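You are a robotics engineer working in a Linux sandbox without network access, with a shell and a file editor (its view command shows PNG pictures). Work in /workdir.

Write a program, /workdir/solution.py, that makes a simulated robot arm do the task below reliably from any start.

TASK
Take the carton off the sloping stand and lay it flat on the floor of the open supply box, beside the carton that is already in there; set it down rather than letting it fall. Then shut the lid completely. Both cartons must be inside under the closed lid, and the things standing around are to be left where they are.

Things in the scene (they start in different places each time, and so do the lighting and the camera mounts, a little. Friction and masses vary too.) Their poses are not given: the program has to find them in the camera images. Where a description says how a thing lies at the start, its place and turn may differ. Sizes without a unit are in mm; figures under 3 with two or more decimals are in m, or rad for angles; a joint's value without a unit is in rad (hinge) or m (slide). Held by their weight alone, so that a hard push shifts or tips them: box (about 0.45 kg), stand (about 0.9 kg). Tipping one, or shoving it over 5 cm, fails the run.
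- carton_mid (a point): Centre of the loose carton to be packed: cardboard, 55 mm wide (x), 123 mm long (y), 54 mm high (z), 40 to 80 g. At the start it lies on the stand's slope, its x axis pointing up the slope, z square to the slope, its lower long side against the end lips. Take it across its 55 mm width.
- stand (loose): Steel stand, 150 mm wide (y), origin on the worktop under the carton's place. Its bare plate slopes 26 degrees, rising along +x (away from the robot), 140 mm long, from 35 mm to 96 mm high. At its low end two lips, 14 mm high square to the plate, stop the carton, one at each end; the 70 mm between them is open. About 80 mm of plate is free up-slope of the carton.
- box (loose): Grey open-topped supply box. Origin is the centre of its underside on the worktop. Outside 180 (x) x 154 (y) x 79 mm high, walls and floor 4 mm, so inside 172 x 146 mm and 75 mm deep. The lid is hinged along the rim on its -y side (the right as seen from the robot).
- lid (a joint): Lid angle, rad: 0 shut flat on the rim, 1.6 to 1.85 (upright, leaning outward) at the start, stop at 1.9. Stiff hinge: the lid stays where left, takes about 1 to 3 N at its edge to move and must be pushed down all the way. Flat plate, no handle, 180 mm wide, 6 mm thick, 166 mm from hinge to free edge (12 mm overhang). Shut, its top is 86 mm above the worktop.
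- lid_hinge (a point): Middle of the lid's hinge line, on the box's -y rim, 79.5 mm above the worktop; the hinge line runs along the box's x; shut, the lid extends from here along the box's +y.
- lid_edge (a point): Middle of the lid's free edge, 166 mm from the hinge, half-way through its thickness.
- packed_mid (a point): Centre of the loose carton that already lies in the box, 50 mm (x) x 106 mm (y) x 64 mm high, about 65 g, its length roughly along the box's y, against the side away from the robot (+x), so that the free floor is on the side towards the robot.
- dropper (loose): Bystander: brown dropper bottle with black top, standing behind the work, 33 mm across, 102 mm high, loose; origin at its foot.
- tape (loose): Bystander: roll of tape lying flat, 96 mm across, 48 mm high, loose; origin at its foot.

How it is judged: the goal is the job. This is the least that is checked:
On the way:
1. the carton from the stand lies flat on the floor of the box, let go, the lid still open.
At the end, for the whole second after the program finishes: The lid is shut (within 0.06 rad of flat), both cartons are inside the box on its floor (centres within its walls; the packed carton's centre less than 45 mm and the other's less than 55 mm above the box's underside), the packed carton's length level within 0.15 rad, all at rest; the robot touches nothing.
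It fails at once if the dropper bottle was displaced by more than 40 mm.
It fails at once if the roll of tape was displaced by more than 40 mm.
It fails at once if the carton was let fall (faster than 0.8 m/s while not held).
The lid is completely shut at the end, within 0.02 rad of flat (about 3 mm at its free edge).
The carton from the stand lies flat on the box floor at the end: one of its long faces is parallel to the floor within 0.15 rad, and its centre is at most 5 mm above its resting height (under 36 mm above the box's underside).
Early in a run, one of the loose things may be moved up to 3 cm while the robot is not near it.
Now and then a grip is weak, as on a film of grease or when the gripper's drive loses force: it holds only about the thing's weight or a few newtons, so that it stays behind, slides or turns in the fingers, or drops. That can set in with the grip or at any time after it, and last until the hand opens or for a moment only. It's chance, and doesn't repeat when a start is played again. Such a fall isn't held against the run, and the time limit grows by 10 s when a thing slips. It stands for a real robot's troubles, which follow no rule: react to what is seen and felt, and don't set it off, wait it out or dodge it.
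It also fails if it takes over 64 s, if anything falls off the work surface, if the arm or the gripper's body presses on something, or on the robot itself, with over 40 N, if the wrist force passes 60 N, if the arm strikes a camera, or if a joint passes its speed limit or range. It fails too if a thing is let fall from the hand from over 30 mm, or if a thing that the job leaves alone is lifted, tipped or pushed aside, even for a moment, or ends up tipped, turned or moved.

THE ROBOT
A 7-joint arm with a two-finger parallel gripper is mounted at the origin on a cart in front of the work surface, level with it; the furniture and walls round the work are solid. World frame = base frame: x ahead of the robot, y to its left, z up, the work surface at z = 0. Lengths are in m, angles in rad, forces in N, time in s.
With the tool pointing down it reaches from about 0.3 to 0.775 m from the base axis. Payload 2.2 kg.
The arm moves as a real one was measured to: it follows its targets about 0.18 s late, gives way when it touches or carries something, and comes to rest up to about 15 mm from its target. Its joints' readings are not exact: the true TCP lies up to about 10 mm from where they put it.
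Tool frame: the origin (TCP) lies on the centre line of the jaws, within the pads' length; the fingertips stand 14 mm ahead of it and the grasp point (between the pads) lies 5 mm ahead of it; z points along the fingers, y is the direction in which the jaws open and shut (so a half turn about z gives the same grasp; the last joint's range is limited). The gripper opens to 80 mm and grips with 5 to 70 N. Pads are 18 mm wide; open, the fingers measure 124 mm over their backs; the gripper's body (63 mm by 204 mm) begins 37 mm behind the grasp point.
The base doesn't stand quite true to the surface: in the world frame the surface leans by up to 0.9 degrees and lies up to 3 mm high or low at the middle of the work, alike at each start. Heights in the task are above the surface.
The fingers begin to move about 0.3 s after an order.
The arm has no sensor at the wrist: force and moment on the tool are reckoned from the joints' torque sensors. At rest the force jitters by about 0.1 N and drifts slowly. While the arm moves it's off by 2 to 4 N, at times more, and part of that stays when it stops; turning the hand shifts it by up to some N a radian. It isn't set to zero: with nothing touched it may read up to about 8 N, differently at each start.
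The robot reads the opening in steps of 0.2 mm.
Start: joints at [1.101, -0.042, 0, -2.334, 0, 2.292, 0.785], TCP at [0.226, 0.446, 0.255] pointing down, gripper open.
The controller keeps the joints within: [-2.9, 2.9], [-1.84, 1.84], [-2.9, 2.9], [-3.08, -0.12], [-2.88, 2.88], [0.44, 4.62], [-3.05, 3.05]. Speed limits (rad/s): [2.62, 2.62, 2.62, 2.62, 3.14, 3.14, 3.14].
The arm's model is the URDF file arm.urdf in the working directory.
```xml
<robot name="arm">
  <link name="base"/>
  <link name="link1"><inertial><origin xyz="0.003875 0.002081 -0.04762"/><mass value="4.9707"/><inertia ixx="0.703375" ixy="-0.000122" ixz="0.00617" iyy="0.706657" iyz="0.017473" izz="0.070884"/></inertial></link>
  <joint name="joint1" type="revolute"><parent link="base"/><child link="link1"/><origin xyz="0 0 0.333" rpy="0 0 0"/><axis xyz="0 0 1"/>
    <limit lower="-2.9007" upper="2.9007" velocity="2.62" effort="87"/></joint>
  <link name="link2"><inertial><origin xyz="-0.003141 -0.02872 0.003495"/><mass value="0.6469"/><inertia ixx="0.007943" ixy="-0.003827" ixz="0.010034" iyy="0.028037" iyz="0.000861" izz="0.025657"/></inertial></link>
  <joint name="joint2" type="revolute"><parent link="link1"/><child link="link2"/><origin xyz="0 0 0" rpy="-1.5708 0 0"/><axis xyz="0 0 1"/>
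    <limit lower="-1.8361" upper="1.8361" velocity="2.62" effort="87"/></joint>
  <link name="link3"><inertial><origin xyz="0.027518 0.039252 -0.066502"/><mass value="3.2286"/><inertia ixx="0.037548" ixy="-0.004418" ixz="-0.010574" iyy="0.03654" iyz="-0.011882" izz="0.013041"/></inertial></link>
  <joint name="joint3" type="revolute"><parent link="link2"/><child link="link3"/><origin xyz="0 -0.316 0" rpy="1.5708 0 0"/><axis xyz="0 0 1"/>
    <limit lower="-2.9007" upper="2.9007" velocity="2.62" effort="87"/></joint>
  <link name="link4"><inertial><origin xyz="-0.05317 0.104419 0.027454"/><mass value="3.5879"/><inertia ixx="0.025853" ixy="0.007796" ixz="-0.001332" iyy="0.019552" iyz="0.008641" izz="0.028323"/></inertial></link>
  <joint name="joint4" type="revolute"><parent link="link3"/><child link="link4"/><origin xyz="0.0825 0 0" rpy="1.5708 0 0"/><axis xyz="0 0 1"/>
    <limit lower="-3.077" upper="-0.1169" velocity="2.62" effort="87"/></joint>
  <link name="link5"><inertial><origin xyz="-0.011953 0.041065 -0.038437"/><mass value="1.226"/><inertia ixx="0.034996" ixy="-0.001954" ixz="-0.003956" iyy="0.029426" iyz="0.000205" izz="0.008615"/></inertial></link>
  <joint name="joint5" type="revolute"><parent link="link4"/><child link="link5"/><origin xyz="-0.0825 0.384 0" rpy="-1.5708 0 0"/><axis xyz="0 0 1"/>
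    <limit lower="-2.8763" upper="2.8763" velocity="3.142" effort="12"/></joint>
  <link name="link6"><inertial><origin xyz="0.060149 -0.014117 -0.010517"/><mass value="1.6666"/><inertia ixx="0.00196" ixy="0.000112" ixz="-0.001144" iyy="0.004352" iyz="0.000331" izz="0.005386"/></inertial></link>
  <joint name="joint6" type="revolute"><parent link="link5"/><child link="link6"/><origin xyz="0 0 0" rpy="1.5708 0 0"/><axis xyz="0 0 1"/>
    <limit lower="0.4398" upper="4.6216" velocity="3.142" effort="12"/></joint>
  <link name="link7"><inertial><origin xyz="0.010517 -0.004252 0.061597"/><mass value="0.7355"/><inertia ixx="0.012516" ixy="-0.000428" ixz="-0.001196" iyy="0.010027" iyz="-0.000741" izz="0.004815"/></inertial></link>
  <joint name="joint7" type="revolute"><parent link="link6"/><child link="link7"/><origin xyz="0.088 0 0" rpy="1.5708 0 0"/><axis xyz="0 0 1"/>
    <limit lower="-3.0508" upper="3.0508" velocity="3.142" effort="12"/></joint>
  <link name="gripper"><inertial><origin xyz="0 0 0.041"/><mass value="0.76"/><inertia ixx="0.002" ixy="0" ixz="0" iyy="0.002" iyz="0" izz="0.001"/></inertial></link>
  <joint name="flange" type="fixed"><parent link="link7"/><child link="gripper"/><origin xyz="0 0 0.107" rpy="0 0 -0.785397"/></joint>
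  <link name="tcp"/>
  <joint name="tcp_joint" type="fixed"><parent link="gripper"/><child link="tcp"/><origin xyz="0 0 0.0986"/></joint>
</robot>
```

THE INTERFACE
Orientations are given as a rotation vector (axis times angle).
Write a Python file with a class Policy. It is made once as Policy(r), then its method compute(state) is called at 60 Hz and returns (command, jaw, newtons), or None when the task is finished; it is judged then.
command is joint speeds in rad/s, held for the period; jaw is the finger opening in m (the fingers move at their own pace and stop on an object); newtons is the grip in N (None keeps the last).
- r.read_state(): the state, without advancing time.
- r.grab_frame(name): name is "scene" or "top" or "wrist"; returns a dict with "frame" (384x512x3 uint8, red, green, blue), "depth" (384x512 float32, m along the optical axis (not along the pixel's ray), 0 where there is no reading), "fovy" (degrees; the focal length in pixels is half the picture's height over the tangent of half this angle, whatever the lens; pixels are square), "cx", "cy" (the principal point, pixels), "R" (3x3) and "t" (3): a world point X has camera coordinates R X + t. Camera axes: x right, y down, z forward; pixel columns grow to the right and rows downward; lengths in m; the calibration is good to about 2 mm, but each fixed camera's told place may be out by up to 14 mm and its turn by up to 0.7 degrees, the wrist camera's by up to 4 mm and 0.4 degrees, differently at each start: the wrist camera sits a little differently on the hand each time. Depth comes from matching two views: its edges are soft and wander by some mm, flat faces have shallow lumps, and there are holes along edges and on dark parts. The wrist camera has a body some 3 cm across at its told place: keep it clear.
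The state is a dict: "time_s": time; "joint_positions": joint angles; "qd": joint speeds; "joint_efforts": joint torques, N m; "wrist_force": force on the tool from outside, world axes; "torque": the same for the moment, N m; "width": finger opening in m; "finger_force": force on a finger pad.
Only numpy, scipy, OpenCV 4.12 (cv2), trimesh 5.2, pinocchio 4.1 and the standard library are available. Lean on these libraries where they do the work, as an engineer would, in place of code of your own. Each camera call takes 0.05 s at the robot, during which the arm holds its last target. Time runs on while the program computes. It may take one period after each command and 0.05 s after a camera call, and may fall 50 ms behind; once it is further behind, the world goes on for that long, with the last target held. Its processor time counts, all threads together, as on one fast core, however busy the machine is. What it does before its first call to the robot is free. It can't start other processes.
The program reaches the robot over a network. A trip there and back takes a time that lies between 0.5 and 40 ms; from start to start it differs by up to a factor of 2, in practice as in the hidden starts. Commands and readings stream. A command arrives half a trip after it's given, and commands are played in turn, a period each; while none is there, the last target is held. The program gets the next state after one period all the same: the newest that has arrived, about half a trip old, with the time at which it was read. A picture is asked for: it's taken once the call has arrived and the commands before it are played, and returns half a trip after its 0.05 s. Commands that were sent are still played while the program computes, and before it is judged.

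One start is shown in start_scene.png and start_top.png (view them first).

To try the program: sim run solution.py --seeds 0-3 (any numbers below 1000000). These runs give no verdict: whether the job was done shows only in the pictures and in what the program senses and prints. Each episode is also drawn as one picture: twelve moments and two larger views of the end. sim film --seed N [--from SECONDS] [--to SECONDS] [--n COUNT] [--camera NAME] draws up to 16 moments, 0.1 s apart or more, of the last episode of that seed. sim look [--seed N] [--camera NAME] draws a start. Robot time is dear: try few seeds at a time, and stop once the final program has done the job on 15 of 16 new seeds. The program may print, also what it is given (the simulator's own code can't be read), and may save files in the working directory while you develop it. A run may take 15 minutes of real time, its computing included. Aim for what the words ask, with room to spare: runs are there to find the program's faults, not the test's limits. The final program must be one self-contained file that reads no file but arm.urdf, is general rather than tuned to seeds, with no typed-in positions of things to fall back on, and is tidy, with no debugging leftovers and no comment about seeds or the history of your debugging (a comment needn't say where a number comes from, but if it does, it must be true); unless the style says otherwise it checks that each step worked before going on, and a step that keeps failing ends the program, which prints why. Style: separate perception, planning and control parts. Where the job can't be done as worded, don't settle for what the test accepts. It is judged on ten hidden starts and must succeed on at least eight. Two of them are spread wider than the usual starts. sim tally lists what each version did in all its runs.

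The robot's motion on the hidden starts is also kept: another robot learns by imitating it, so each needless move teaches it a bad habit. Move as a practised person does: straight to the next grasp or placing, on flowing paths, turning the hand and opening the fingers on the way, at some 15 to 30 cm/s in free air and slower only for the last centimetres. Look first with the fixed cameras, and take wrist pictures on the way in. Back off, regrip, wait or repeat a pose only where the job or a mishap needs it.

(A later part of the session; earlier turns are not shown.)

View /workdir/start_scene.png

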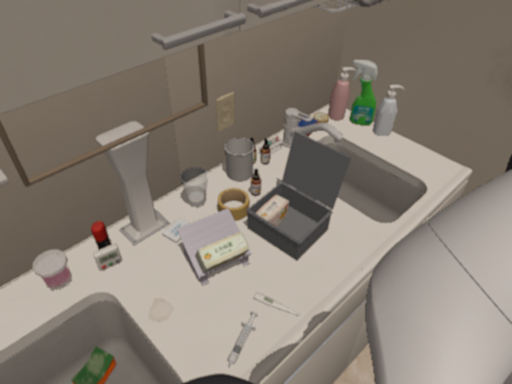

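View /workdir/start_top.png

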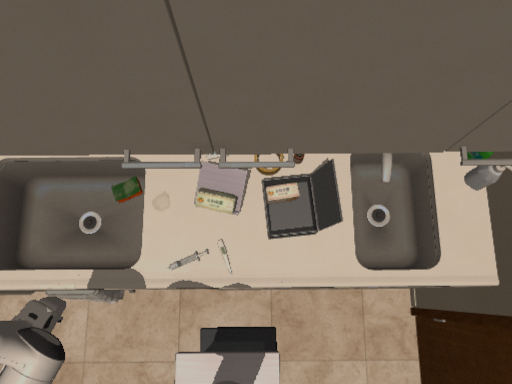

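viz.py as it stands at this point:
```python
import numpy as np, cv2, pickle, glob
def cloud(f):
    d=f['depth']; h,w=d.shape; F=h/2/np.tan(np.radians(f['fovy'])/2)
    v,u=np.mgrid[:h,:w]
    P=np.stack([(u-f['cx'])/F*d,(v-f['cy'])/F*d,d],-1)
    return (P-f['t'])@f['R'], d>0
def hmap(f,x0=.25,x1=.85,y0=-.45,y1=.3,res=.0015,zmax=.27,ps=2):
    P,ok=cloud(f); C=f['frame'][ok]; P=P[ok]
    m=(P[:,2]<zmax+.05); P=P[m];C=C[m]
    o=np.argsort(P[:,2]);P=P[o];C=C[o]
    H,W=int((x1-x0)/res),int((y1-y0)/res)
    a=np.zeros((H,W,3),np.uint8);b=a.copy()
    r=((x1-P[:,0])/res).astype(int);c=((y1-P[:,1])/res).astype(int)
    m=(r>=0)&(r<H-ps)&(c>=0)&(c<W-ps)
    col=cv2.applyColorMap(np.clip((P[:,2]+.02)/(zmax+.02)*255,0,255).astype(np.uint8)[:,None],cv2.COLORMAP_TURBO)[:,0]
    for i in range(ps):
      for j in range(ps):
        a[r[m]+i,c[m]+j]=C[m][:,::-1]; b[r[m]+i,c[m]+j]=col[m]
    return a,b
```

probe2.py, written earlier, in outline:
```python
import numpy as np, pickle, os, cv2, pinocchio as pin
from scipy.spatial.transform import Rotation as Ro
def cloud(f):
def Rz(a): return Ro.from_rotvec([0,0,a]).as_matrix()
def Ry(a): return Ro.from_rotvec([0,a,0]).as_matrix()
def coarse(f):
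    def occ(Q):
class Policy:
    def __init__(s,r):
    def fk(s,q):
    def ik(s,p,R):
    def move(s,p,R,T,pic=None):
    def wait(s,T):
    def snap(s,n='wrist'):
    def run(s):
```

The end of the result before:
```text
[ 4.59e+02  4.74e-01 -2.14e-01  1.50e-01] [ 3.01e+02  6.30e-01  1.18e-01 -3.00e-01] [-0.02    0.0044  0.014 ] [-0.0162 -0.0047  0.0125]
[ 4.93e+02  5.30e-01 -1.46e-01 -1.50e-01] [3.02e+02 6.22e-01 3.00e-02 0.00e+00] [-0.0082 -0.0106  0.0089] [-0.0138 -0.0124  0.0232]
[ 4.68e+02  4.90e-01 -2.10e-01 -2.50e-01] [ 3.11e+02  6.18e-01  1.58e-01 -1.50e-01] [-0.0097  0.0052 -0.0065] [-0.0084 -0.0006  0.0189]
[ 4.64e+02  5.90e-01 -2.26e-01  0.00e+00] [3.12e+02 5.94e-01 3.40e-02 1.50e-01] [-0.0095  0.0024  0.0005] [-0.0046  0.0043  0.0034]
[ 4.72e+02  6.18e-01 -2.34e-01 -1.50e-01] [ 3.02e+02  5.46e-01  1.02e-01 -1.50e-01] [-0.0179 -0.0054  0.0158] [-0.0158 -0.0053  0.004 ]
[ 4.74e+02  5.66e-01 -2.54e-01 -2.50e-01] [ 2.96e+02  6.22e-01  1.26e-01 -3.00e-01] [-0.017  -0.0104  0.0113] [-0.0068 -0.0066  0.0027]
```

```bash
cd /workdir; time sim run probe2.py --seeds 0-2; ls d pics
```

```text
seed 0: ran (16.8 s, 0.66 s of it while the program computed)
  peaks (forces smoothed over 0.04 s; joint_speed as a share of its limit): {'wrist_N': 2.1, 'joint_speed': 0.61}
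  printed:
    (np.float32(459.0), np.float64(0.474), np.float64(-0.21399999999999997), np.float64(0.1500000000000007)) (np.float32(301.0), np.float64(0.63), np.float64(0.118), np.float64(-0.2999999999999997)) [-0.02003053  0.0043591   0.01398667]
seed 1: ran (16.62 s, 0.48 s of it while the program computed)
  peaks (forces smoothed over 0.04 s; joint_speed as a share of its limit): {'wrist_N': 1.95, 'joint_speed': 0.61}
  printed:
    (np.float32(464.0), np.float64(0.5900000000000001), np.float64(-0.22599999999999998), np.float64(5.551115123125783e-16)) (np.float32(312.0), np.float64(0.594), np.float64(0.03400000000000003), np.float64(0.1500000000000007)) [-0.00947747  0.00244128  0.00050913]
seed 2: ran (16.62 s, 0.49 s of it while the program computed)
  peaks (forces smoothed over 0.04 s; joint_speed as a share of its limit): {'wrist_N': 1.93, 'joint_speed': 0.58}
  printed:
    (np.float32(468.0), np.float64(0.49), np.float64(-0.20999999999999996), np.float64(-0.24999999999999967)) (np.float32(311.0), np.float64(0.618), np.float64(0.15800000000000003), np.float64(-0.14999999999999958)) [-0.00972862  0.00516202 -0.00645605]
seed 0 drawn, picture: /workdir/pics/film_9_0.png
seed 1 drawn, picture: /workdir/pics/film_9_1.png
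seed 2 drawn, picture: /workdir/pics/film_9_2.png
3 run
d:
e_0.474.pkl
e_0.490.pkl
e_0.590.pkl
p0_916.pkl
p1_920.pkl
p2_924.pkl
p3_921.pkl
p4_953.pkl
p5_956.pkl

pics:
film_9_0.png
film_9_1.png
film_9_2.png

real	0m31.003s
user	0m0.035s
sys	0m0.000s
```

```bash
cd /workdir; cat > v2.py <<'E'
from viz import *
from probe2 import Policy, pin
np.set_printoptions(precision=1,suppress=True,linewidth=200)
log,pics=pickle.load(open('d/e_0.474.pkl','rb'))
W=[f for f in pics if f['name']=='wrist']
def dv(f):
    d=f['depth']; c=cv2.applyColorMap(np.clip((d-.05)/.3*255,0,255).astype(np.uint8),cv2.COLORMAP_TURBO); c[d==0]=0; return c
t=[np.vstack([f['frame'][...,::-1],dv(f)]) for f in W[1:]]
cv2.imwrite('a.png',np.vstack([np.hstack(t[:4]),np.hstack(t[4:8])]))
p=Policy(None)
for f in W:
    a,B=p.fk(f['st2']['joint_positions']); c=-f['R'].T@f['t']
    print(f['st']['time_s'],f['st2']['time_s'],B.T@(c-a)*1000,f['depth'][f['depth']>0].min(), f.keys() if f is W[0] else '')
print((B.T@f['R'].T)*1000)
for st,q,j in log[::10]:
    a,B=p.fk(st['joint_positions']); b,C=p.fk(q)
    print('%.2f'%st['time_s'],b*1000,(a-b)*1000,pin.log3(B@C.T)*1000,(st['joint_positions']-q)*1000,st['wrist_force'],'%.1f'%(st['width']*1000),j)
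E
python v2.py
```

View /workdir/a.png

View /workdir/pics/film_9_0.png

```text
0.0 0.1583 [ 69.3   0.1 -79.7] 0.06503437 dict_keys(['frame', 'depth', 'fovy', 'cx', 'cy', 'R', 't', 'st', 'st2', 'name'])
2.1333 2.1917 [ 76.3 -11.2 -86.6] 0.06484776 
3.7083 3.7583 [ 69.3   0.1 -79.7] 0.06491989 
4.1417 4.2 [ 70.    0.3 -84.6] 0.06510705 
5.6167 5.6667 [ 69.3   0.  -79.7] 0.06438469 
9.5667 9.625 [ 91.1   7.7 -74.5] 0.06484962 
11.125 11.175 [ 69.3   0.  -79.7] 0.06484981 
13.175 13.225 [ 69.3   0.  -79.7] 0.06453362 
15.2833 15.3333 [ 69.3   0.  -79.7] 0.06410417 
[[   0.2 -947.4 -319.9]
 [1000.     0.3   -0.2]
 [   0.3 -319.9  947.4]]
0.00 [226.5 446.1 255.5] [-0.  0.  0.] [ 0.  0. -0.] [ 0.  0.  0.  0.  0. -0.  0.] [ 1.4  1.5 -2.3] 80.4 0.08
0.82 [228.9 444.1 255.2] [-2.4  2.1  0.3] [ 1.2  2.8 -1.1] [ 2.8  1.8  2.5  3.2  4.2 -1.7  3.7] [ 1.4  1.2 -2.4] 80.4 0.08
0.98 [240.8 433.5 253.5] [-13.   12.    2.1] [ 7.  17.1 -9.7] [ 16.5  10.2  13.2  18.8  25.5 -10.6  22.3] [ 1.1  1.9 -2.4] 80.2 0.08
1.15 [266.2 411.  249.8] [-28.2  28.5   5.1] [ 14.2  39.4 -31.4] [ 39.9  24.5  28.3  47.1  59.1 -32.   59. ] [ 0.2  2.6 -2.7] 80.0 0.08
1.32 [305.1 376.6 244.2] [-41.1  44.4   6.2] [ 14.6  59.1 -46.8] [ 66.9  36.5  41.4  70.4  88.6 -62.   90.2] [-0.9  3.3 -2.3] 80.0 0.08
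1.48 [354.2 333.1 237.2] [-49.1  55.9   6. ] [ 18.3  72.7 -58.6] [ 92.2  33.1  49.2  72.8 113.1 -88.1 109.9] [-0.4  2.9 -3.2] 80.0 0.08
1.65 [408.6 285.  229.4] [-53.1  59.8   7.4] [ 24.4  78.4 -66.8] [ 110.7    3.2   49.8   49.4  124.6 -113.   117.6] [ 1.8  3.7 -4.1] 80.0 0.08
1.82 [462.5 237.3 221.7] [-54.4  55.4  12. ] [ 32.7  74.6 -69.9] [ 117.7  -48.8   41.1    5.2  117.4 -130.3  112.9] [ 1.   2.1 -3.1] 80.0 0.08
1.98 [509.9 195.3 214.9] [-52.5  45.9  13.5] [ 37.8  65.4 -67.2] [ 112.6  -88.5   23.8  -40.5   95.4 -124.5   98.7] [ 1.6  3.  -3.1] 80.0 0.08
2.21 [546.2 163.2 209.7] [-36.1  19.5   7.1] [ 32.6  39.4 -52.3] [ 67.4 -80.8  -3.2 -66.1  50.1 -62.7  58.7] [-0.4  2.4 -3.1] 80.0 0.08
2.38 [568.8 143.2 206.4] [-33.2  15.9   4.4] [ 29.8  37.8 -48.3] [ 69.3 -73.8 -17.  -70.   47.9 -50.9  46.1] [-0.7  1.9 -4.2] 80.0 0.08
2.54 [578.4 134.7 205. ] [-22.4   8.1   3. ] [ 22.6  24.1 -40.2] [ 66.1 -51.7 -36.5 -53.8  40.6 -28.9  27.9] [ 0.2  1.9 -3.4] 80.0 0.08
2.71 [579.7 133.5 204.9] [-11.3  -1.4   0.7] [ 14.7  12.4 -35.2] [ 50.5 -26.3 -44.9 -32.8  32.3  -9.3  12.4] [ 0.7  1.5 -3.7] 80.0 0.08
2.88 [579.7 133.5 204.9] [-7.6 -2.7 -0.6] [ 11.3   9.9 -30.2] [ 25.2 -16.6 -24.4 -22.6  21.4  -6.6  12.3] [ 0.1  1.5 -3.7] 80.0 0.08
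3.04 [579.7 133.5 204.9] [-7.2 -1.1 -0.2] [ 12.    9.1 -26.9] [ 19.9 -15.9 -16.7 -20.5  20.1  -6.6  12.3] [ 0.6  1.7 -3.6] 80.0 0.08
3.21 [579.7 133.5 204.9] [-7.2 -0.5 -0.1] [ 12.4   8.9 -25.9] [ 19.  -15.9 -14.9 -20.2  20.1  -6.6  12.3] [ 1.   1.2 -4. ] 80.0 0.08
3.38 [579.7 133.5 204.9] [-7.2 -0.6 -0.1] [ 12.4   8.9 -26.1] [ 18.5 -15.9 -14.6 -20.2  20.   -6.6  12.3] [ 0.9  1.2 -3.8] 80.0 0.08
3.54 [579.7 133.5 204.9] [-7.2 -0.7 -0.1] [ 12.4   8.9 -26.2] [ 18.3 -15.9 -14.6 -20.2  20.   -6.6  12.3] [ 0.9  1.3 -3.7] 80.0 0.08
3.71 [579.7 133.5 204.8] [-7.2 -0.7 -0.1] [ 12.4   8.9 -26.2] [ 20.8 -15.9 -17.  -20.3  21.1  -6.3  11.5] [ 0.8  1.3 -3.9] 80.0 0.08
3.92 [582.2 132.8 199.6] [-9.6  0.2  5. ] [ 12.1   8.9 -24.8] [ 41.3 -31.6 -33.1 -28.5  35.1 -13.7  -0.5] [ 0.7  1.4 -3.7] 80.0 0.08
4.09 [591.  130.1 180.7] [-17.5   1.9  21.5] [  7.6  10.  -18.3] [ 45.9 -84.4 -26.2 -54.9  53.4 -43.2 -25.8] [ 0.3  2.7 -2.6] 80.0 0.08
4.32 [602.  126.7 157.1] [-20.7  -0.2  26.7] [-0.7 13.7 -3.1] [  35.6 -104.6  -17.3  -73.6   60.2  -46.1  -54.6] [ 0.4  2.2 -3.4] 80.0 0.08
4.48 [608.3 124.7 143.5] [-19.   -1.6  21.4] [-3.6 15.7  1. ] [ 33.9 -89.2 -20.6 -71.6  59.  -33.1 -58.7] [ 0.1  2.  -2.4] 80.0 0.08
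4.65 [609.1 124.5 141.9] [-12.3  -3.4   5.4] [-5.  18.2  2. ] [ 28.6 -38.9 -24.8 -44.5  46.1  -9.9 -46.4] [-0.4  1.4 -3.3] 80.0 0.08
4.82 [609.1 124.5 141.9] [-8.4 -3.4 -1.1] [-5.2 18.5  1.9] [ 18.5 -15.8 -17.7 -27.2  34.8  -4.3 -35.9] [-0.5  1.6 -3.3] 80.0 0.08
4.98 [609.1 124.5 141.9] [-6.6 -2.4 -0.1] [-4.  15.   2.3] [ 17.  -14.2 -15.3 -22.3  33.4  -4.3 -34. ] [-0.7  1.5 -3.8] 80.0 0.08
5.15 [609.1 124.5 141.9] [-6.1 -1.9  0.4] [-3.5 13.8  2.5] [ 17.  -14.2 -14.8 -21.   33.4  -4.3 -33.6] [-0.9  1.3 -3.8] 80.0 0.08
5.32 [609.1 124.5 141.9] [-6.1 -1.9  0.4] [-3.4 13.7  2.5] [ 16.9 -14.2 -14.8 -21.   33.3  -4.3 -33.5] [-0.9  1.2 -3.8] 80.0 0.08
5.48 [609.1 124.5 141.9] [-6.1 -2.   0.4] [-3.5 13.7  2.4] [ 16.8 -14.2 -14.8 -21.   33.2  -4.3 -33.5] [-0.8  1.3 -3.8] 80.0 0.08
5.70 [609.1 124.5 141.9] [-6.1 -2.   0.4] [-3.5 13.7  2.4] [ 20.8 -14.1 -18.7 -21.5  37.   -3.3 -36.1] [-1.   1.4 -3.8] 80.0 0.08
5.87 [609.1 125.7 141.9] [-6.2 -3.   0.4] [-3.1 13.4  3.1] [ 28.5 -14.2 -28.2 -23.9  45.1   1.4 -43.6] [-0.7  1.4 -3.7] 80.0 0.08
6.03 [609.1 129.1 141.9] [-6.3 -5.1  0.4] [-1.4 12.   4.6] [ 26.  -15.3 -30.7 -27.3  45.1   8.3 -47.5] [-0.4  1.2 -3.9] 80.0 0.08
6.20 [609.1 132.7 141.9] [-6.3 -5.5  0.7] [2.1 9.6 6.7] [ 23.6 -16.6 -30.7 -30.   43.7  15.3 -48.2] [ 0.4  1.  -4. ] 80.0 0.08
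6.37 [609.1 134.4 141.9] [-6.6 -3.1  1.2] [6.2 7.  9.1] [ 25.2 -17.1 -29.7 -30.6  42.8  19.6 -45. ] [ 0.7  1.2 -4.1] 80.0 0.08
6.53 [609.1 134.5 141.9] [-6.7 -0.9  1.3] [7.4 6.4 9.7] [ 23.  -17.1 -23.9 -29.1  38.3  17.7 -38.7] [ 0.5  1.  -3.6] 80.0 0.08
6.70 [609.1 134.5 141.9] [-6.6 -0.8  1.4] [7.7 6.2 9.1] [ 17.4 -17.1 -18.4 -28.   33.7  16.2 -34.9] [ 0.5  1.4 -3.7] 80.0 0.08
6.87 [609.1 134.5 141.9] [-6.4 -1.2  1.5] [7.9 6.1 8.6] [ 15.4 -17.1 -17.2 -27.9  33.   16.2 -34.6] [ 0.1  1.7 -3.9] 80.0 0.08
7.03 [609.1 134.5 141.9] [-6.4 -1.2  1.5] [8.1 6.1 8.5] [ 15.1 -17.1 -16.8 -27.9  33.   16.2 -34.5] [ 0.2  1.5 -3.9] 80.0 0.08
7.20 [609.1 133.5 141.9] [-6.5 -0.1  1.5] [8.1 6.1 8.7] [ 24.1 -16.6 -23.7 -27.7  39.3  17.  -37.2] [ 0.2  1.9 -3.9] 80.0 0.08
7.37 [609.1 128.3 141.9] [-6.5  4.6  1.3] [7.7 6.3 9. ] [ 33.9 -14.2 -24.9 -23.3  41.2  12.1 -31.7] [ 0.1  2.2 -3.9] 80.0 0.08
7.53 [609.1 120.7 141.9] [-5.7  7.8  1.1] [6.  6.4 6.9] [ 39.8 -11.  -24.3 -17.2  40.4   5.2 -24.3] [ 1.   3.1 -3.7] 80.0 0.08
7.70 [609.1 115.5 141.9] [-4.4  5.3  0.9] [3.2 6.4 0.6] [ 36.5  -8.9 -24.5 -13.3  37.6   1.  -20.2] [ 1.2  3.5 -3.9] 80.0 0.08
7.87 [609.1 114.5 141.9] [-3.3  0.   0.7] [ 1.2  6.6 -4.1] [ 27.1  -8.5 -24.1 -13.2  34.6   1.5 -22.1] [ 1.6  3.2 -3.6] 80.0 0.08
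8.03 [609.1 114.5 141.9] [-3.2 -1.6  0.5] [ 1.1  6.8 -3.9] [ 17.9  -8.5 -18.  -13.2  30.1   1.5 -22.1] [ 1.4  3.2 -3.7] 80.0 0.08
8.20 [609.1 114.5 141.9] [-3.3 -1.   0.5] [ 1.7  7.  -2.7] [ 16.6  -8.5 -15.7 -13.2  29.7   1.5 -22.1] [ 1.6  2.9 -3.5] 80.0 0.08
8.37 [609.1 114.5 141.9] [-3.4 -0.5  0.5] [ 2.   7.1 -2.1] [ 16.6  -8.5 -15.  -13.1  29.7   1.5 -22.1] [ 1.3  2.6 -3.4] 80.0 0.08
8.53 [608.8 114.1 142. ] [-3.2 -0.1  0.4] [ 2.   6.5 -2.7] [ 21.1  -7.7 -18.9 -12.4  31.3   2.1 -21.5] [ 1.3  2.7 -3.2] 80.0 0.055
8.70 [604.2 104.9 143.7] [ 1.5  8.9 -1.3] [  1.9  -6.2 -15.5] [ 55.4   9.5 -39.2  10.4  11.4  -0.8  27.7] [ 1.2  2.9 -3.3] 80.0 0.055
8.87 [590.2  77.4 148.6] [16.1 31.1 -6.6] [  1.2 -41.2 -53.4] [134.   58.9 -84.   75.7 -71.4  -6.7 183.5] [ 1.2  4.3 -3. ] 73.8 0.055
9.03 [566.6  31.1 156.9] [ 34.9  53.9 -16.5] [ -8.3 -74.8 -90.2] [ 230.2  122.3 -147.7  145.1 -215.2    5.4  389.9] [ 0.4  2.9 -3.9] 58.1 0.055
9.20 [536.5 -28.  167.6] [ 50.4  67.1 -21.9] [   4.9  -99.7 -152.9] [ 261.8  160.2 -162.   157.1 -320.7   65.2  562.3] [ 1.1  3.3 -3.1] 55.0 0.055
9.37 [504.8 -90.4 178.8] [ 56.5  64.8 -21.1] [  24.4 -111.4 -282. ] [ 171.7  155.1  -57.5  109.9 -267.6  133.4  641.1] [ 2.   3.5 -4.1] 55.0 0.055
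9.53 [ 476.8 -145.5  188.7] [ 49.1  52.9 -17.2] [  12.5  -97.4 -342.5] [  83.8  108.5   33.9   50.8 -123.   148.1  565.3] [ 1.2  1.6 -3. ] 55.0 0.055
9.76 [ 456.9 -184.6  195.7] [28.7 27.8 -8.7] [ -14.2  -57.5 -190.1] [ 22.3  46.2  49.7  11.2 -35.   94.7 289.8] [-0.5  1.3 -2.7] 55.0 0.055
9.93 [ 446.9 -204.2  199.3] [17.7 20.4 -8.2] [-18.4 -35.3 -91.7] [ 10.2  25.4  42.4  -5.8 -19.3  70.4 159.5] [-1.1  1.4 -1.1] 55.0 0.055
10.09 [ 444.8 -208.3  200. ] [ 4.6  5.3 -6.9] [-14.3 -12.1 -47.1] [ -6.9  13.6  22.   -9.7 -17.   39.8  75.5] [-2.1  2.1 -2.2] 55.0 0.055
10.26 [ 444.8 -208.3  200. ] [ 0.1 -0.2 -6.1] [-12.1  -3.7 -27.9] [ -8.3  10.1   9.8  -9.2 -17.   27.4  42.7] [-1.3  1.9 -2.6] 55.0 0.055
10.43 [ 444.8 -208.3  200. ] [-0.2 -0.1 -6.2] [-11.5  -2.4 -21.6] [ -8.3  10.    9.7  -9.1 -17.   25.9  36.3] [-0.9  1.9 -2.4] 55.0 0.055
10.59 [ 444.8 -208.3  200. ] [-0.2 -0.1 -6.2] [-11.5  -2.2 -19.9] [ -8.3  10.    9.7  -9.1 -17.   25.7  34.6] [-0.9  2.2 -2.4] 55.0 0.055
10.76 [ 444.8 -208.3  200. ] [-0.2 -0.1 -6.2] [-11.5  -2.2 -19.5] [ -8.3  10.    9.7  -9.1 -17.   25.7  34.2] [-1.   2.  -2.5] 55.0 0.055
10.93 [ 444.8 -208.3  200. ] [-0.2 -0.1 -6.2] [-11.5  -2.2 -19.3] [ -8.3  10.    9.7  -9.1 -17.   25.7  34. ] [-1.1  2.1 -2.5] 55.0 0.055
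11.09 [ 444.8 -208.3  200. ] [-0.2 -0.1 -6.2] [-11.5  -2.2 -19.3] [ -8.3  10.    9.7  -9.1 -17.   25.7  34. ] [-1.   2.2 -2.4] 55.0 0.055
11.31 [ 444.8 -208.3  198.1] [-0.2 -0.1 -4.3] [-11.5  -2.2 -19.3] [-16.3   6.2  17.7  -8.  -17.1  20.8  34. ] [-1.2  2.1 -2.5] 55.0 0.055
11.47 [ 444.8 -208.3  187. ] [-0.2 -0.   6.8] [-11.5  -2.2 -19.2] [-23.2 -16.8  24.8  -1.9 -15.7  -8.3  33. ] [-1.1  2.1 -2.6] 55.0 0.055
11.64 [ 444.8 -208.3  167.2] [-0.6  0.3 24.3] [ -9.7   1.5 -18.9] [-24.7 -55.   26.9   6.3 -13.1 -58.8  31.2] [-2.   1.8 -0.9] 55.0 0.055
11.81 [ 444.8 -208.3  146.5] [ 0.1  0.5 31.5] [ -6.3   4.  -18.5] [-24.  -71.4  26.6   9.7 -10.7 -82.3  29.4] [-1.3  1.5 -1.4] 55.0 0.055
11.97 [ 444.8 -208.3  133.2] [ 0.4  0.7 22.4] [ -2.    5.9 -18.7] [-22.9 -51.9  25.1   6.8  -9.8 -63.4  28.8] [-1.3  1.2 -2.3] 55.0 0.055
12.14 [ 444.8 -208.3  130. ] [0.3 0.8 7.4] [  1.5   8.6 -19.3] [-21.9 -15.8  23.3   6.4 -10.6 -30.8  29.4] [-1.6  1.2 -2.5] 55.0 0.055
12.31 [ 444.8 -208.3  130. ] [0.2 0.8 0.5] [  2.3   9.6 -19.4] [-18.4   0.9  19.6   6.4 -10.8 -15.4  29.5] [-2.5  2.  -2.3] 55.0 0.055
12.47 [ 444.8 -208.3  130. ] [0.5 0.8 0.5] [  1.7   8.7 -19.1] [-16.9   1.3  18.4   6.4 -10.8 -13.9  29.5] [-2.6  2.1 -1.9] 55.0 0.055
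12.64 [ 444.8 -208.3  130. ] [0.5 0.8 0.5] [  1.6   8.5 -19. ] [-16.5   1.3  18.1   6.4 -10.8 -13.7  29.5] [-2.4  2.1 -1.8] 55.0 0.055
12.81 [ 444.8 -208.3  130. ] [0.5 0.8 0.5] [  1.5   8.5 -19. ] [-16.5   1.3  18.    6.4 -10.8 -13.7  29.5] [-2.2  2.4 -1.9] 55.0 0.055
12.97 [ 444.8 -208.3  130. ] [0.5 0.8 0.5] [  1.5   8.5 -19. ] [-16.5   1.3  18.    6.4 -10.8 -13.6  29.5] [-2.3  2.2 -2. ] 55.0 0.055
13.14 [ 444.8 -208.3  130. ] [0.5 0.8 0.5] [  1.5   8.5 -19. ] [-16.5   1.3  18.    6.4 -10.8 -13.6  29.5] [-2.2  2.1 -1.9] 55.0 0.055
13.42 [ 444.8 -208.3  134.5] [ 0.5  0.8 -4.1] [  1.5   8.5 -19. ] [-19.   12.4  20.3   6.2 -12.4  -2.4  30.7] [-2.4  2.1 -1.9] 55.0 0
13.58 [ 444.8 -208.3  161.6] [  0.7   0.6 -30.4] [  0.5   7.3 -19. ] [-19.8  74.8  20.6   1.5 -16.1  66.2  33.3] [-2.3  2.  -3.1] 55.0 0
13.75 [ 444.8 -208.3  209.7] [  1.9  -0.5 -63.8] [ -3.7   3.5 -19.2] [-20.3 143.1  20.7 -19.3 -19.8 160.4  35.9] [-1.3  1.6 -5.7] 42.7 0
13.92 [ 444.8 -208.3  260. ] [  4.2  -2.6 -71.4] [ -9.    4.7 -19.3] [-20.5 143.2  21.2 -40.5 -21.7 183.   36.7] [-2.9  1.1 -4.5] 26.1 0
14.08 [ 444.8 -208.3  292.2] [  4.7  -3.5 -47.1] [-17.1   1.  -19.6] [-19.6  83.   21.3 -40.  -22.1 129.   36.3] [-2.2  1.6 -2.5] 9.3 0
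14.25 [ 444.8 -208.3  300. ] [  2.   -2.3 -13. ] [-23.5  -4.2 -19.6] [-18.5  18.1  21.1 -19.1 -22.   50.7  35.4] [-2.3  1.7 -1.6] 0.4 0
14.42 [ 444.8 -208.3  300. ] [-0.2 -1.2  0.1] [-24.8  -5.  -19.2] [-16.4  -6.5  19.5 -10.7 -22.   19.   34.9] [-2.1  1.1 -2.5] 0.4 0
14.58 [ 444.8 -208.3  300. ] [-0.8 -1.1 -0.2] [-23.6  -2.5 -19.1] [-15.9  -6.5  18.8 -10.7 -22.   16.2  34.5] [-1.9  0.8 -3.4] 0.4 0
14.75 [ 444.8 -208.3  300. ] [-0.9 -1.1 -0.3] [-23.4  -2.2 -19.1] [-15.9  -6.5  18.6 -10.7 -22.   15.9  34.3] [-2.   0.6 -3.4] 0.4 0
14.92 [ 444.8 -208.3  300. ] [-0.9 -1.1 -0.3] [-23.4  -2.1 -19. ] [-15.9  -6.5  18.5 -10.7 -22.   15.8  34.2] [-1.8  0.6 -3.4] 0.4 0
15.08 [ 444.8 -208.3  300. ] [-0.9 -1.1 -0.3] [-23.4  -2.1 -19. ] [-15.8  -6.5  18.5 -10.7 -22.   15.8  34.2] [-2.   0.8 -3.3] 0.4 0
15.25 [ 444.8 -208.3  300. ] [-0.9 -1.1 -0.3] [-23.4  -2.1 -19. ] [-15.8  -6.5  18.5 -10.7 -22.   15.8  34.2] [-1.9  0.7 -3.2] 0.4 0
```

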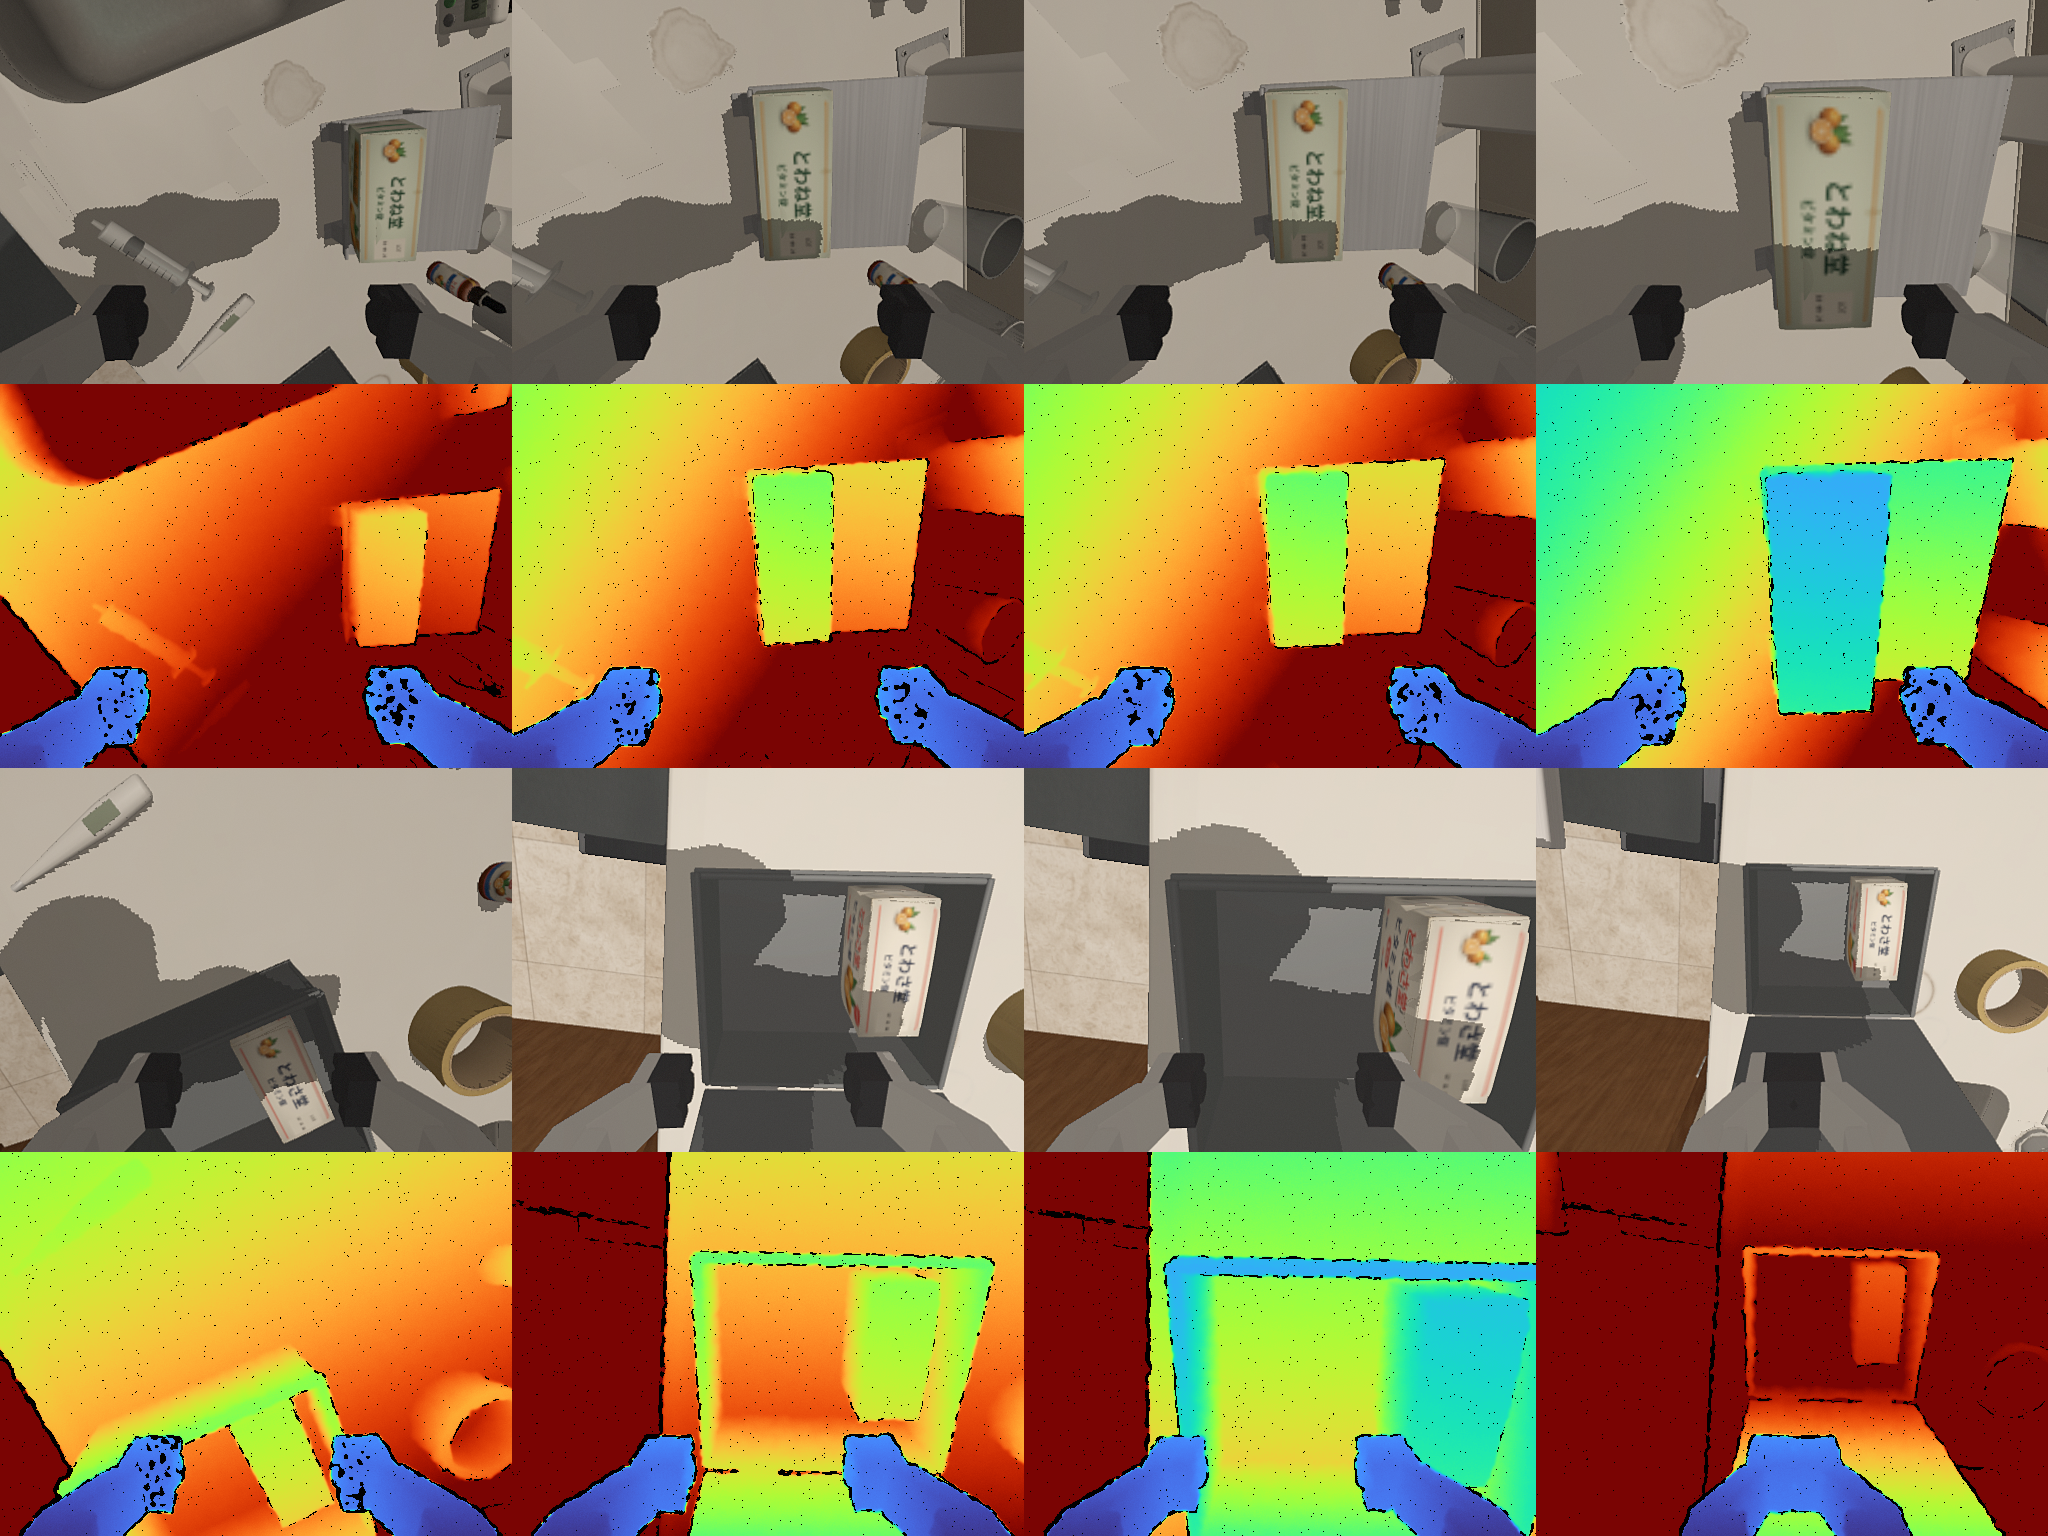

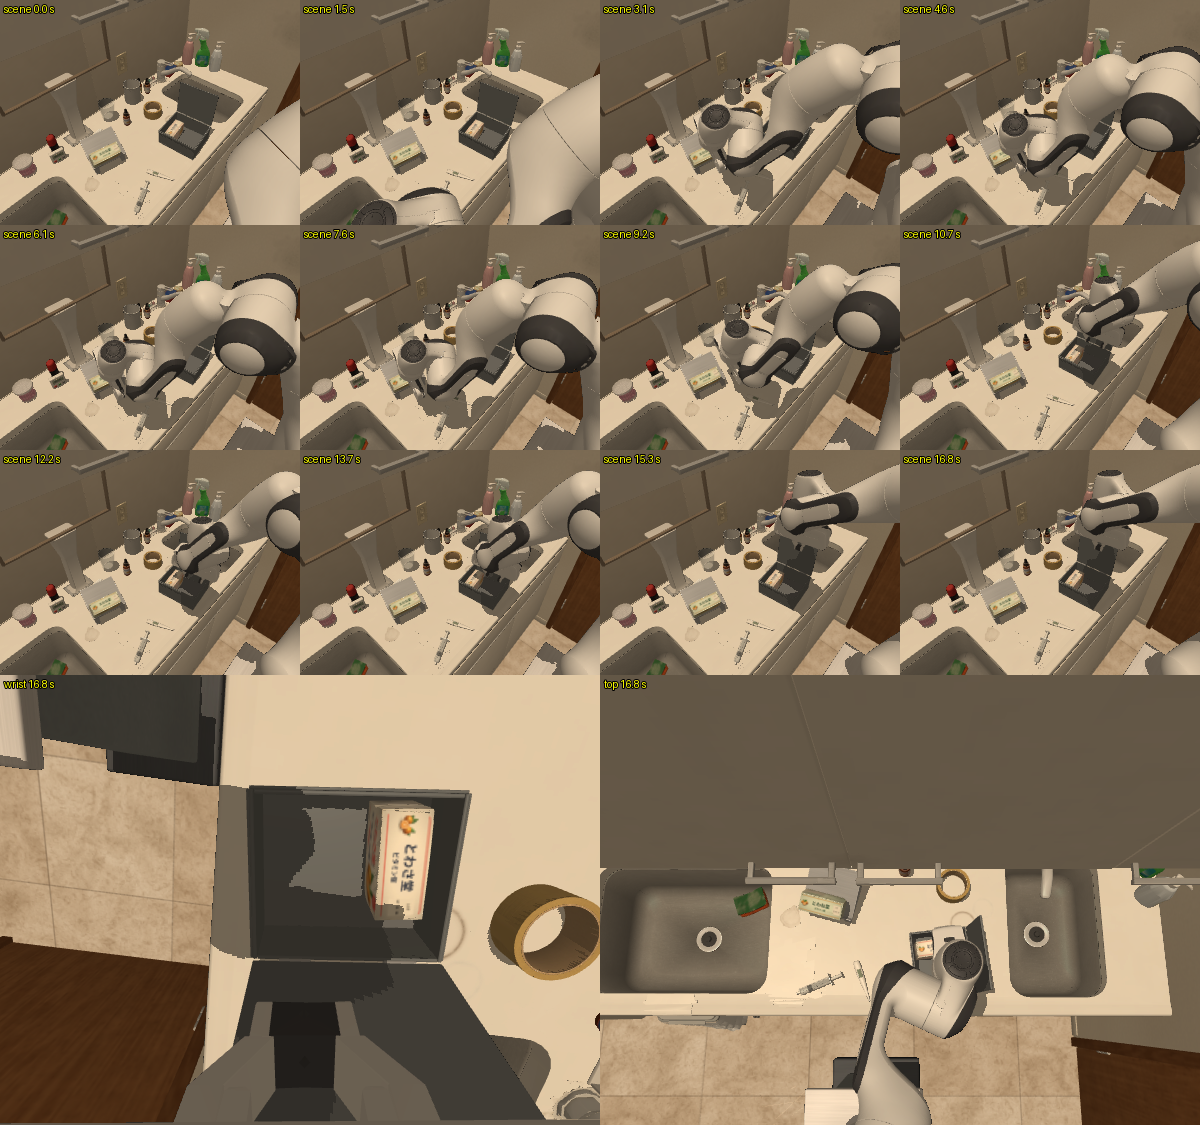

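```bash
cd /workdir; cat > v3.py <<'E'
from viz import *
from probe2 import Policy, pin
np.set_printoptions(precision=1,suppress=True,linewidth=200)
p=Policy(None); ims=[]
for fn in sorted(glob.glob('d/p*')):
    D=pickle.load(open(fn,'rb')); a,B=p.fk(D['st']['joint_positions'])
    P,ok=cloud(D['wrist']); Q=(P[ok]-a)@B*1000; m=Q[:,2]<40; Q=Q[m]; C=D['wrist']['frame'][ok][m]
    im=np.full((330,1500,3),255,np.uint8)
    for q,c in zip(Q,C):
        col=tuple(int(x) for x in c)
        cv2.circle(im,(int(450+q[1]*6),int(200+q[2]*6)),1,col,-1); cv2.circle(im,(int(1200+q[0]*6),int(200+q[2]*6)),1,col,-1)
    for y in (-62,-40,40,62): cv2.line(im,(450+y*6,0),(450+y*6,330),(0,0,255))
    for x in (-9,9): cv2.line(im,(1200+x*6,0),(1200+x*6,330),(0,0,255))
    for z in (14,-4,-32): cv2.line(im,(0,200+z*6),(1500,200+z*6),(0,0,255))
    ims.append(im)
    S,ok=cloud(D['scene']);S=S[ok]; S=S[(S[:,2]>.3)&(S[:,0]<.86)&(S[:,0]>.5)]
    T,ok=cloud(D['top']);T=T[ok]; T=T[(T[:,2]>.4)&(T[:,0]>.5)&(abs(T[:,1])<.4)]
    print(np.percentile(S,[1,50,99],axis=0)*1000,np.percentile(T,[1,50,99],axis=0)*1000)
cv2.imwrite('a.png',np.vstack(ims[:5]))
log,pics=pickle.load(open('d/e_0.474.pkl','rb'))
for st,q,j in log[::60]: print((q*100).round(0))
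t=np.array([l[0]['time_s'] for l in log]); print(np.diff(t)[:200]*1000)
E
python v3.py
```

View /workdir/a.png

```text
[[ 509.7 -872.9  304.2]
 [ 591.   160.6  652.5]
 [ 848.9  299.6  715.4]] [[ 600.1 -387.1  642.1]
 [ 608.2  -79.2  975.1]
 [ 613.3  302.9 1113.3]]
[[ 509.1 -855.7  304.9]
 [ 594.6  180.   648.1]
 [ 851.6  344.3  716.1]] [[ 592.5 -389.   645.6]
 [ 599.6  -92.8  992.9]
 [ 603.7  287.3 1132.1]]
[[ 510.3 -861.5  304.2]
 [ 591.2  173.5  644.1]
 [ 850.9  324.8  710. ]] [[ 600.3 -389.5  651.1]
 [ 605.1  -82.6  984.5]
 [ 609.   297.5 1123.2]]
[[ 510.6 -862.6  304.7]
 [ 600.6  200.6  647.1]
 [ 854.5  347.2  714.5]] [[ 583.5 -387.   640. ]
 [ 590.1  -80.8  961.9]
 [ 593.8  285.9 1097.6]]
[[ 510.4 -864.1  305.4]
 [ 593.   193.1  661. ]
 [ 850.1  345.1  732.9]] [[ 582.1 -387.5  631.8]
 [ 591.4  -83.4  975.2]
 [ 596.7  272.3 1120.3]]
[[ 509.9 -866.9  306. ]
 [ 604.1  182.   655.1]
 [ 855.3  353.   727.5]] [[ 590.7 -389.1  631.6]
 [ 597.7  -79.6  969.6]
 [ 603.   296.8 1111.4]]
[ 110.   -4.    0. -233.   -0.  229.   79.]
[  81.   -5.  -17. -245.  -35.  251.   51.]
[  41.   21.  -19. -228.  -62.  283.   30.]
[  40.   21.  -19. -228.  -62.  283.   30.]
[  32.   41.  -15. -217.  -73.  292.   39.]
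[  30.   41.  -14. -216.  -75.  292.   41.]
[  28.   41.  -10. -215.  -78.  290.   44.]
[  21.   40.   -7. -216.  -81.  291.   43.]
[   6.   34.    3. -225.  -71.  292.   21.]
[ -51.    3.    8. -241.   -0.  245. -136.]
[ -50.    3.    6. -241.   -0.  244. -137.]
[ -47.   18.    3. -243.   -1.  261. -137.]
[ -46.   19.    2. -243.   -1.  262. -137.]
[ -45.  -12.    1. -232.    0.  220. -137.]
[ -45.  -13.    1. -231.    0.  218. -137.]
[666.7  16.6  16.7  16.7  16.6  16.7  16.7  16.6  16.7  16.7  16.6  16.7  16.7  16.6  16.7  16.7  16.6  16.7  16.7  16.6  16.7  16.7  16.6  16.7  16.7  16.6  16.7  16.7  16.6  16.7  16.7  16.6  16.7
  16.7  16.6  16.7  16.7  16.6  16.7  16.7  16.6  16.7  16.7  16.6  16.7  16.7  16.6  16.7  16.7  16.6  16.7  16.7  16.6  16.7  16.7  16.6  16.7  16.7  16.6  16.7  16.7  16.6  16.7  16.7  16.6  16.7
  16.7  16.6  16.7  16.7  16.6  16.7  16.7  16.6  16.7  16.7  16.6  16.7  16.7  16.6  16.7  16.7  16.6  16.7  16.7  16.6  16.7  16.7  16.6  75.   16.7  16.7  16.6  16.7  16.7  16.6  16.7  16.7  16.6
  16.7  16.7  16.6  16.7  16.7  16.6  16.7  16.7  16.6  16.7  16.7  16.6  16.7  16.7  16.6  16.7  16.7  16.6  16.7  16.7  16.6  16.7  16.7  16.6  16.7  16.7  16.6  16.7  16.7  16.6  16.7  16.7  16.6
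  16.7  16.7  16.6  16.7  16.7  16.6  16.7  16.7  16.6  16.7  16.7  16.6  16.7  16.7  16.6  16.7  16.7  16.6  16.7  16.7  16.6  16.7  16.7  16.6  16.7  16.7  16.6  16.7  16.7  16.6  16.7  16.7  16.6
  16.7  16.7  16.6  16.7  16.7  16.6  16.7  16.7  16.6  16.7  16.7  16.6  16.7  16.7  16.6  66.7  16.7  16.6  16.7  16.7  16.6  16.7  16.7  16.6  16.7  16.7  16.6  16.7  16.7  16.6  16.7  16.7  16.6
  16.7  16.7]
```

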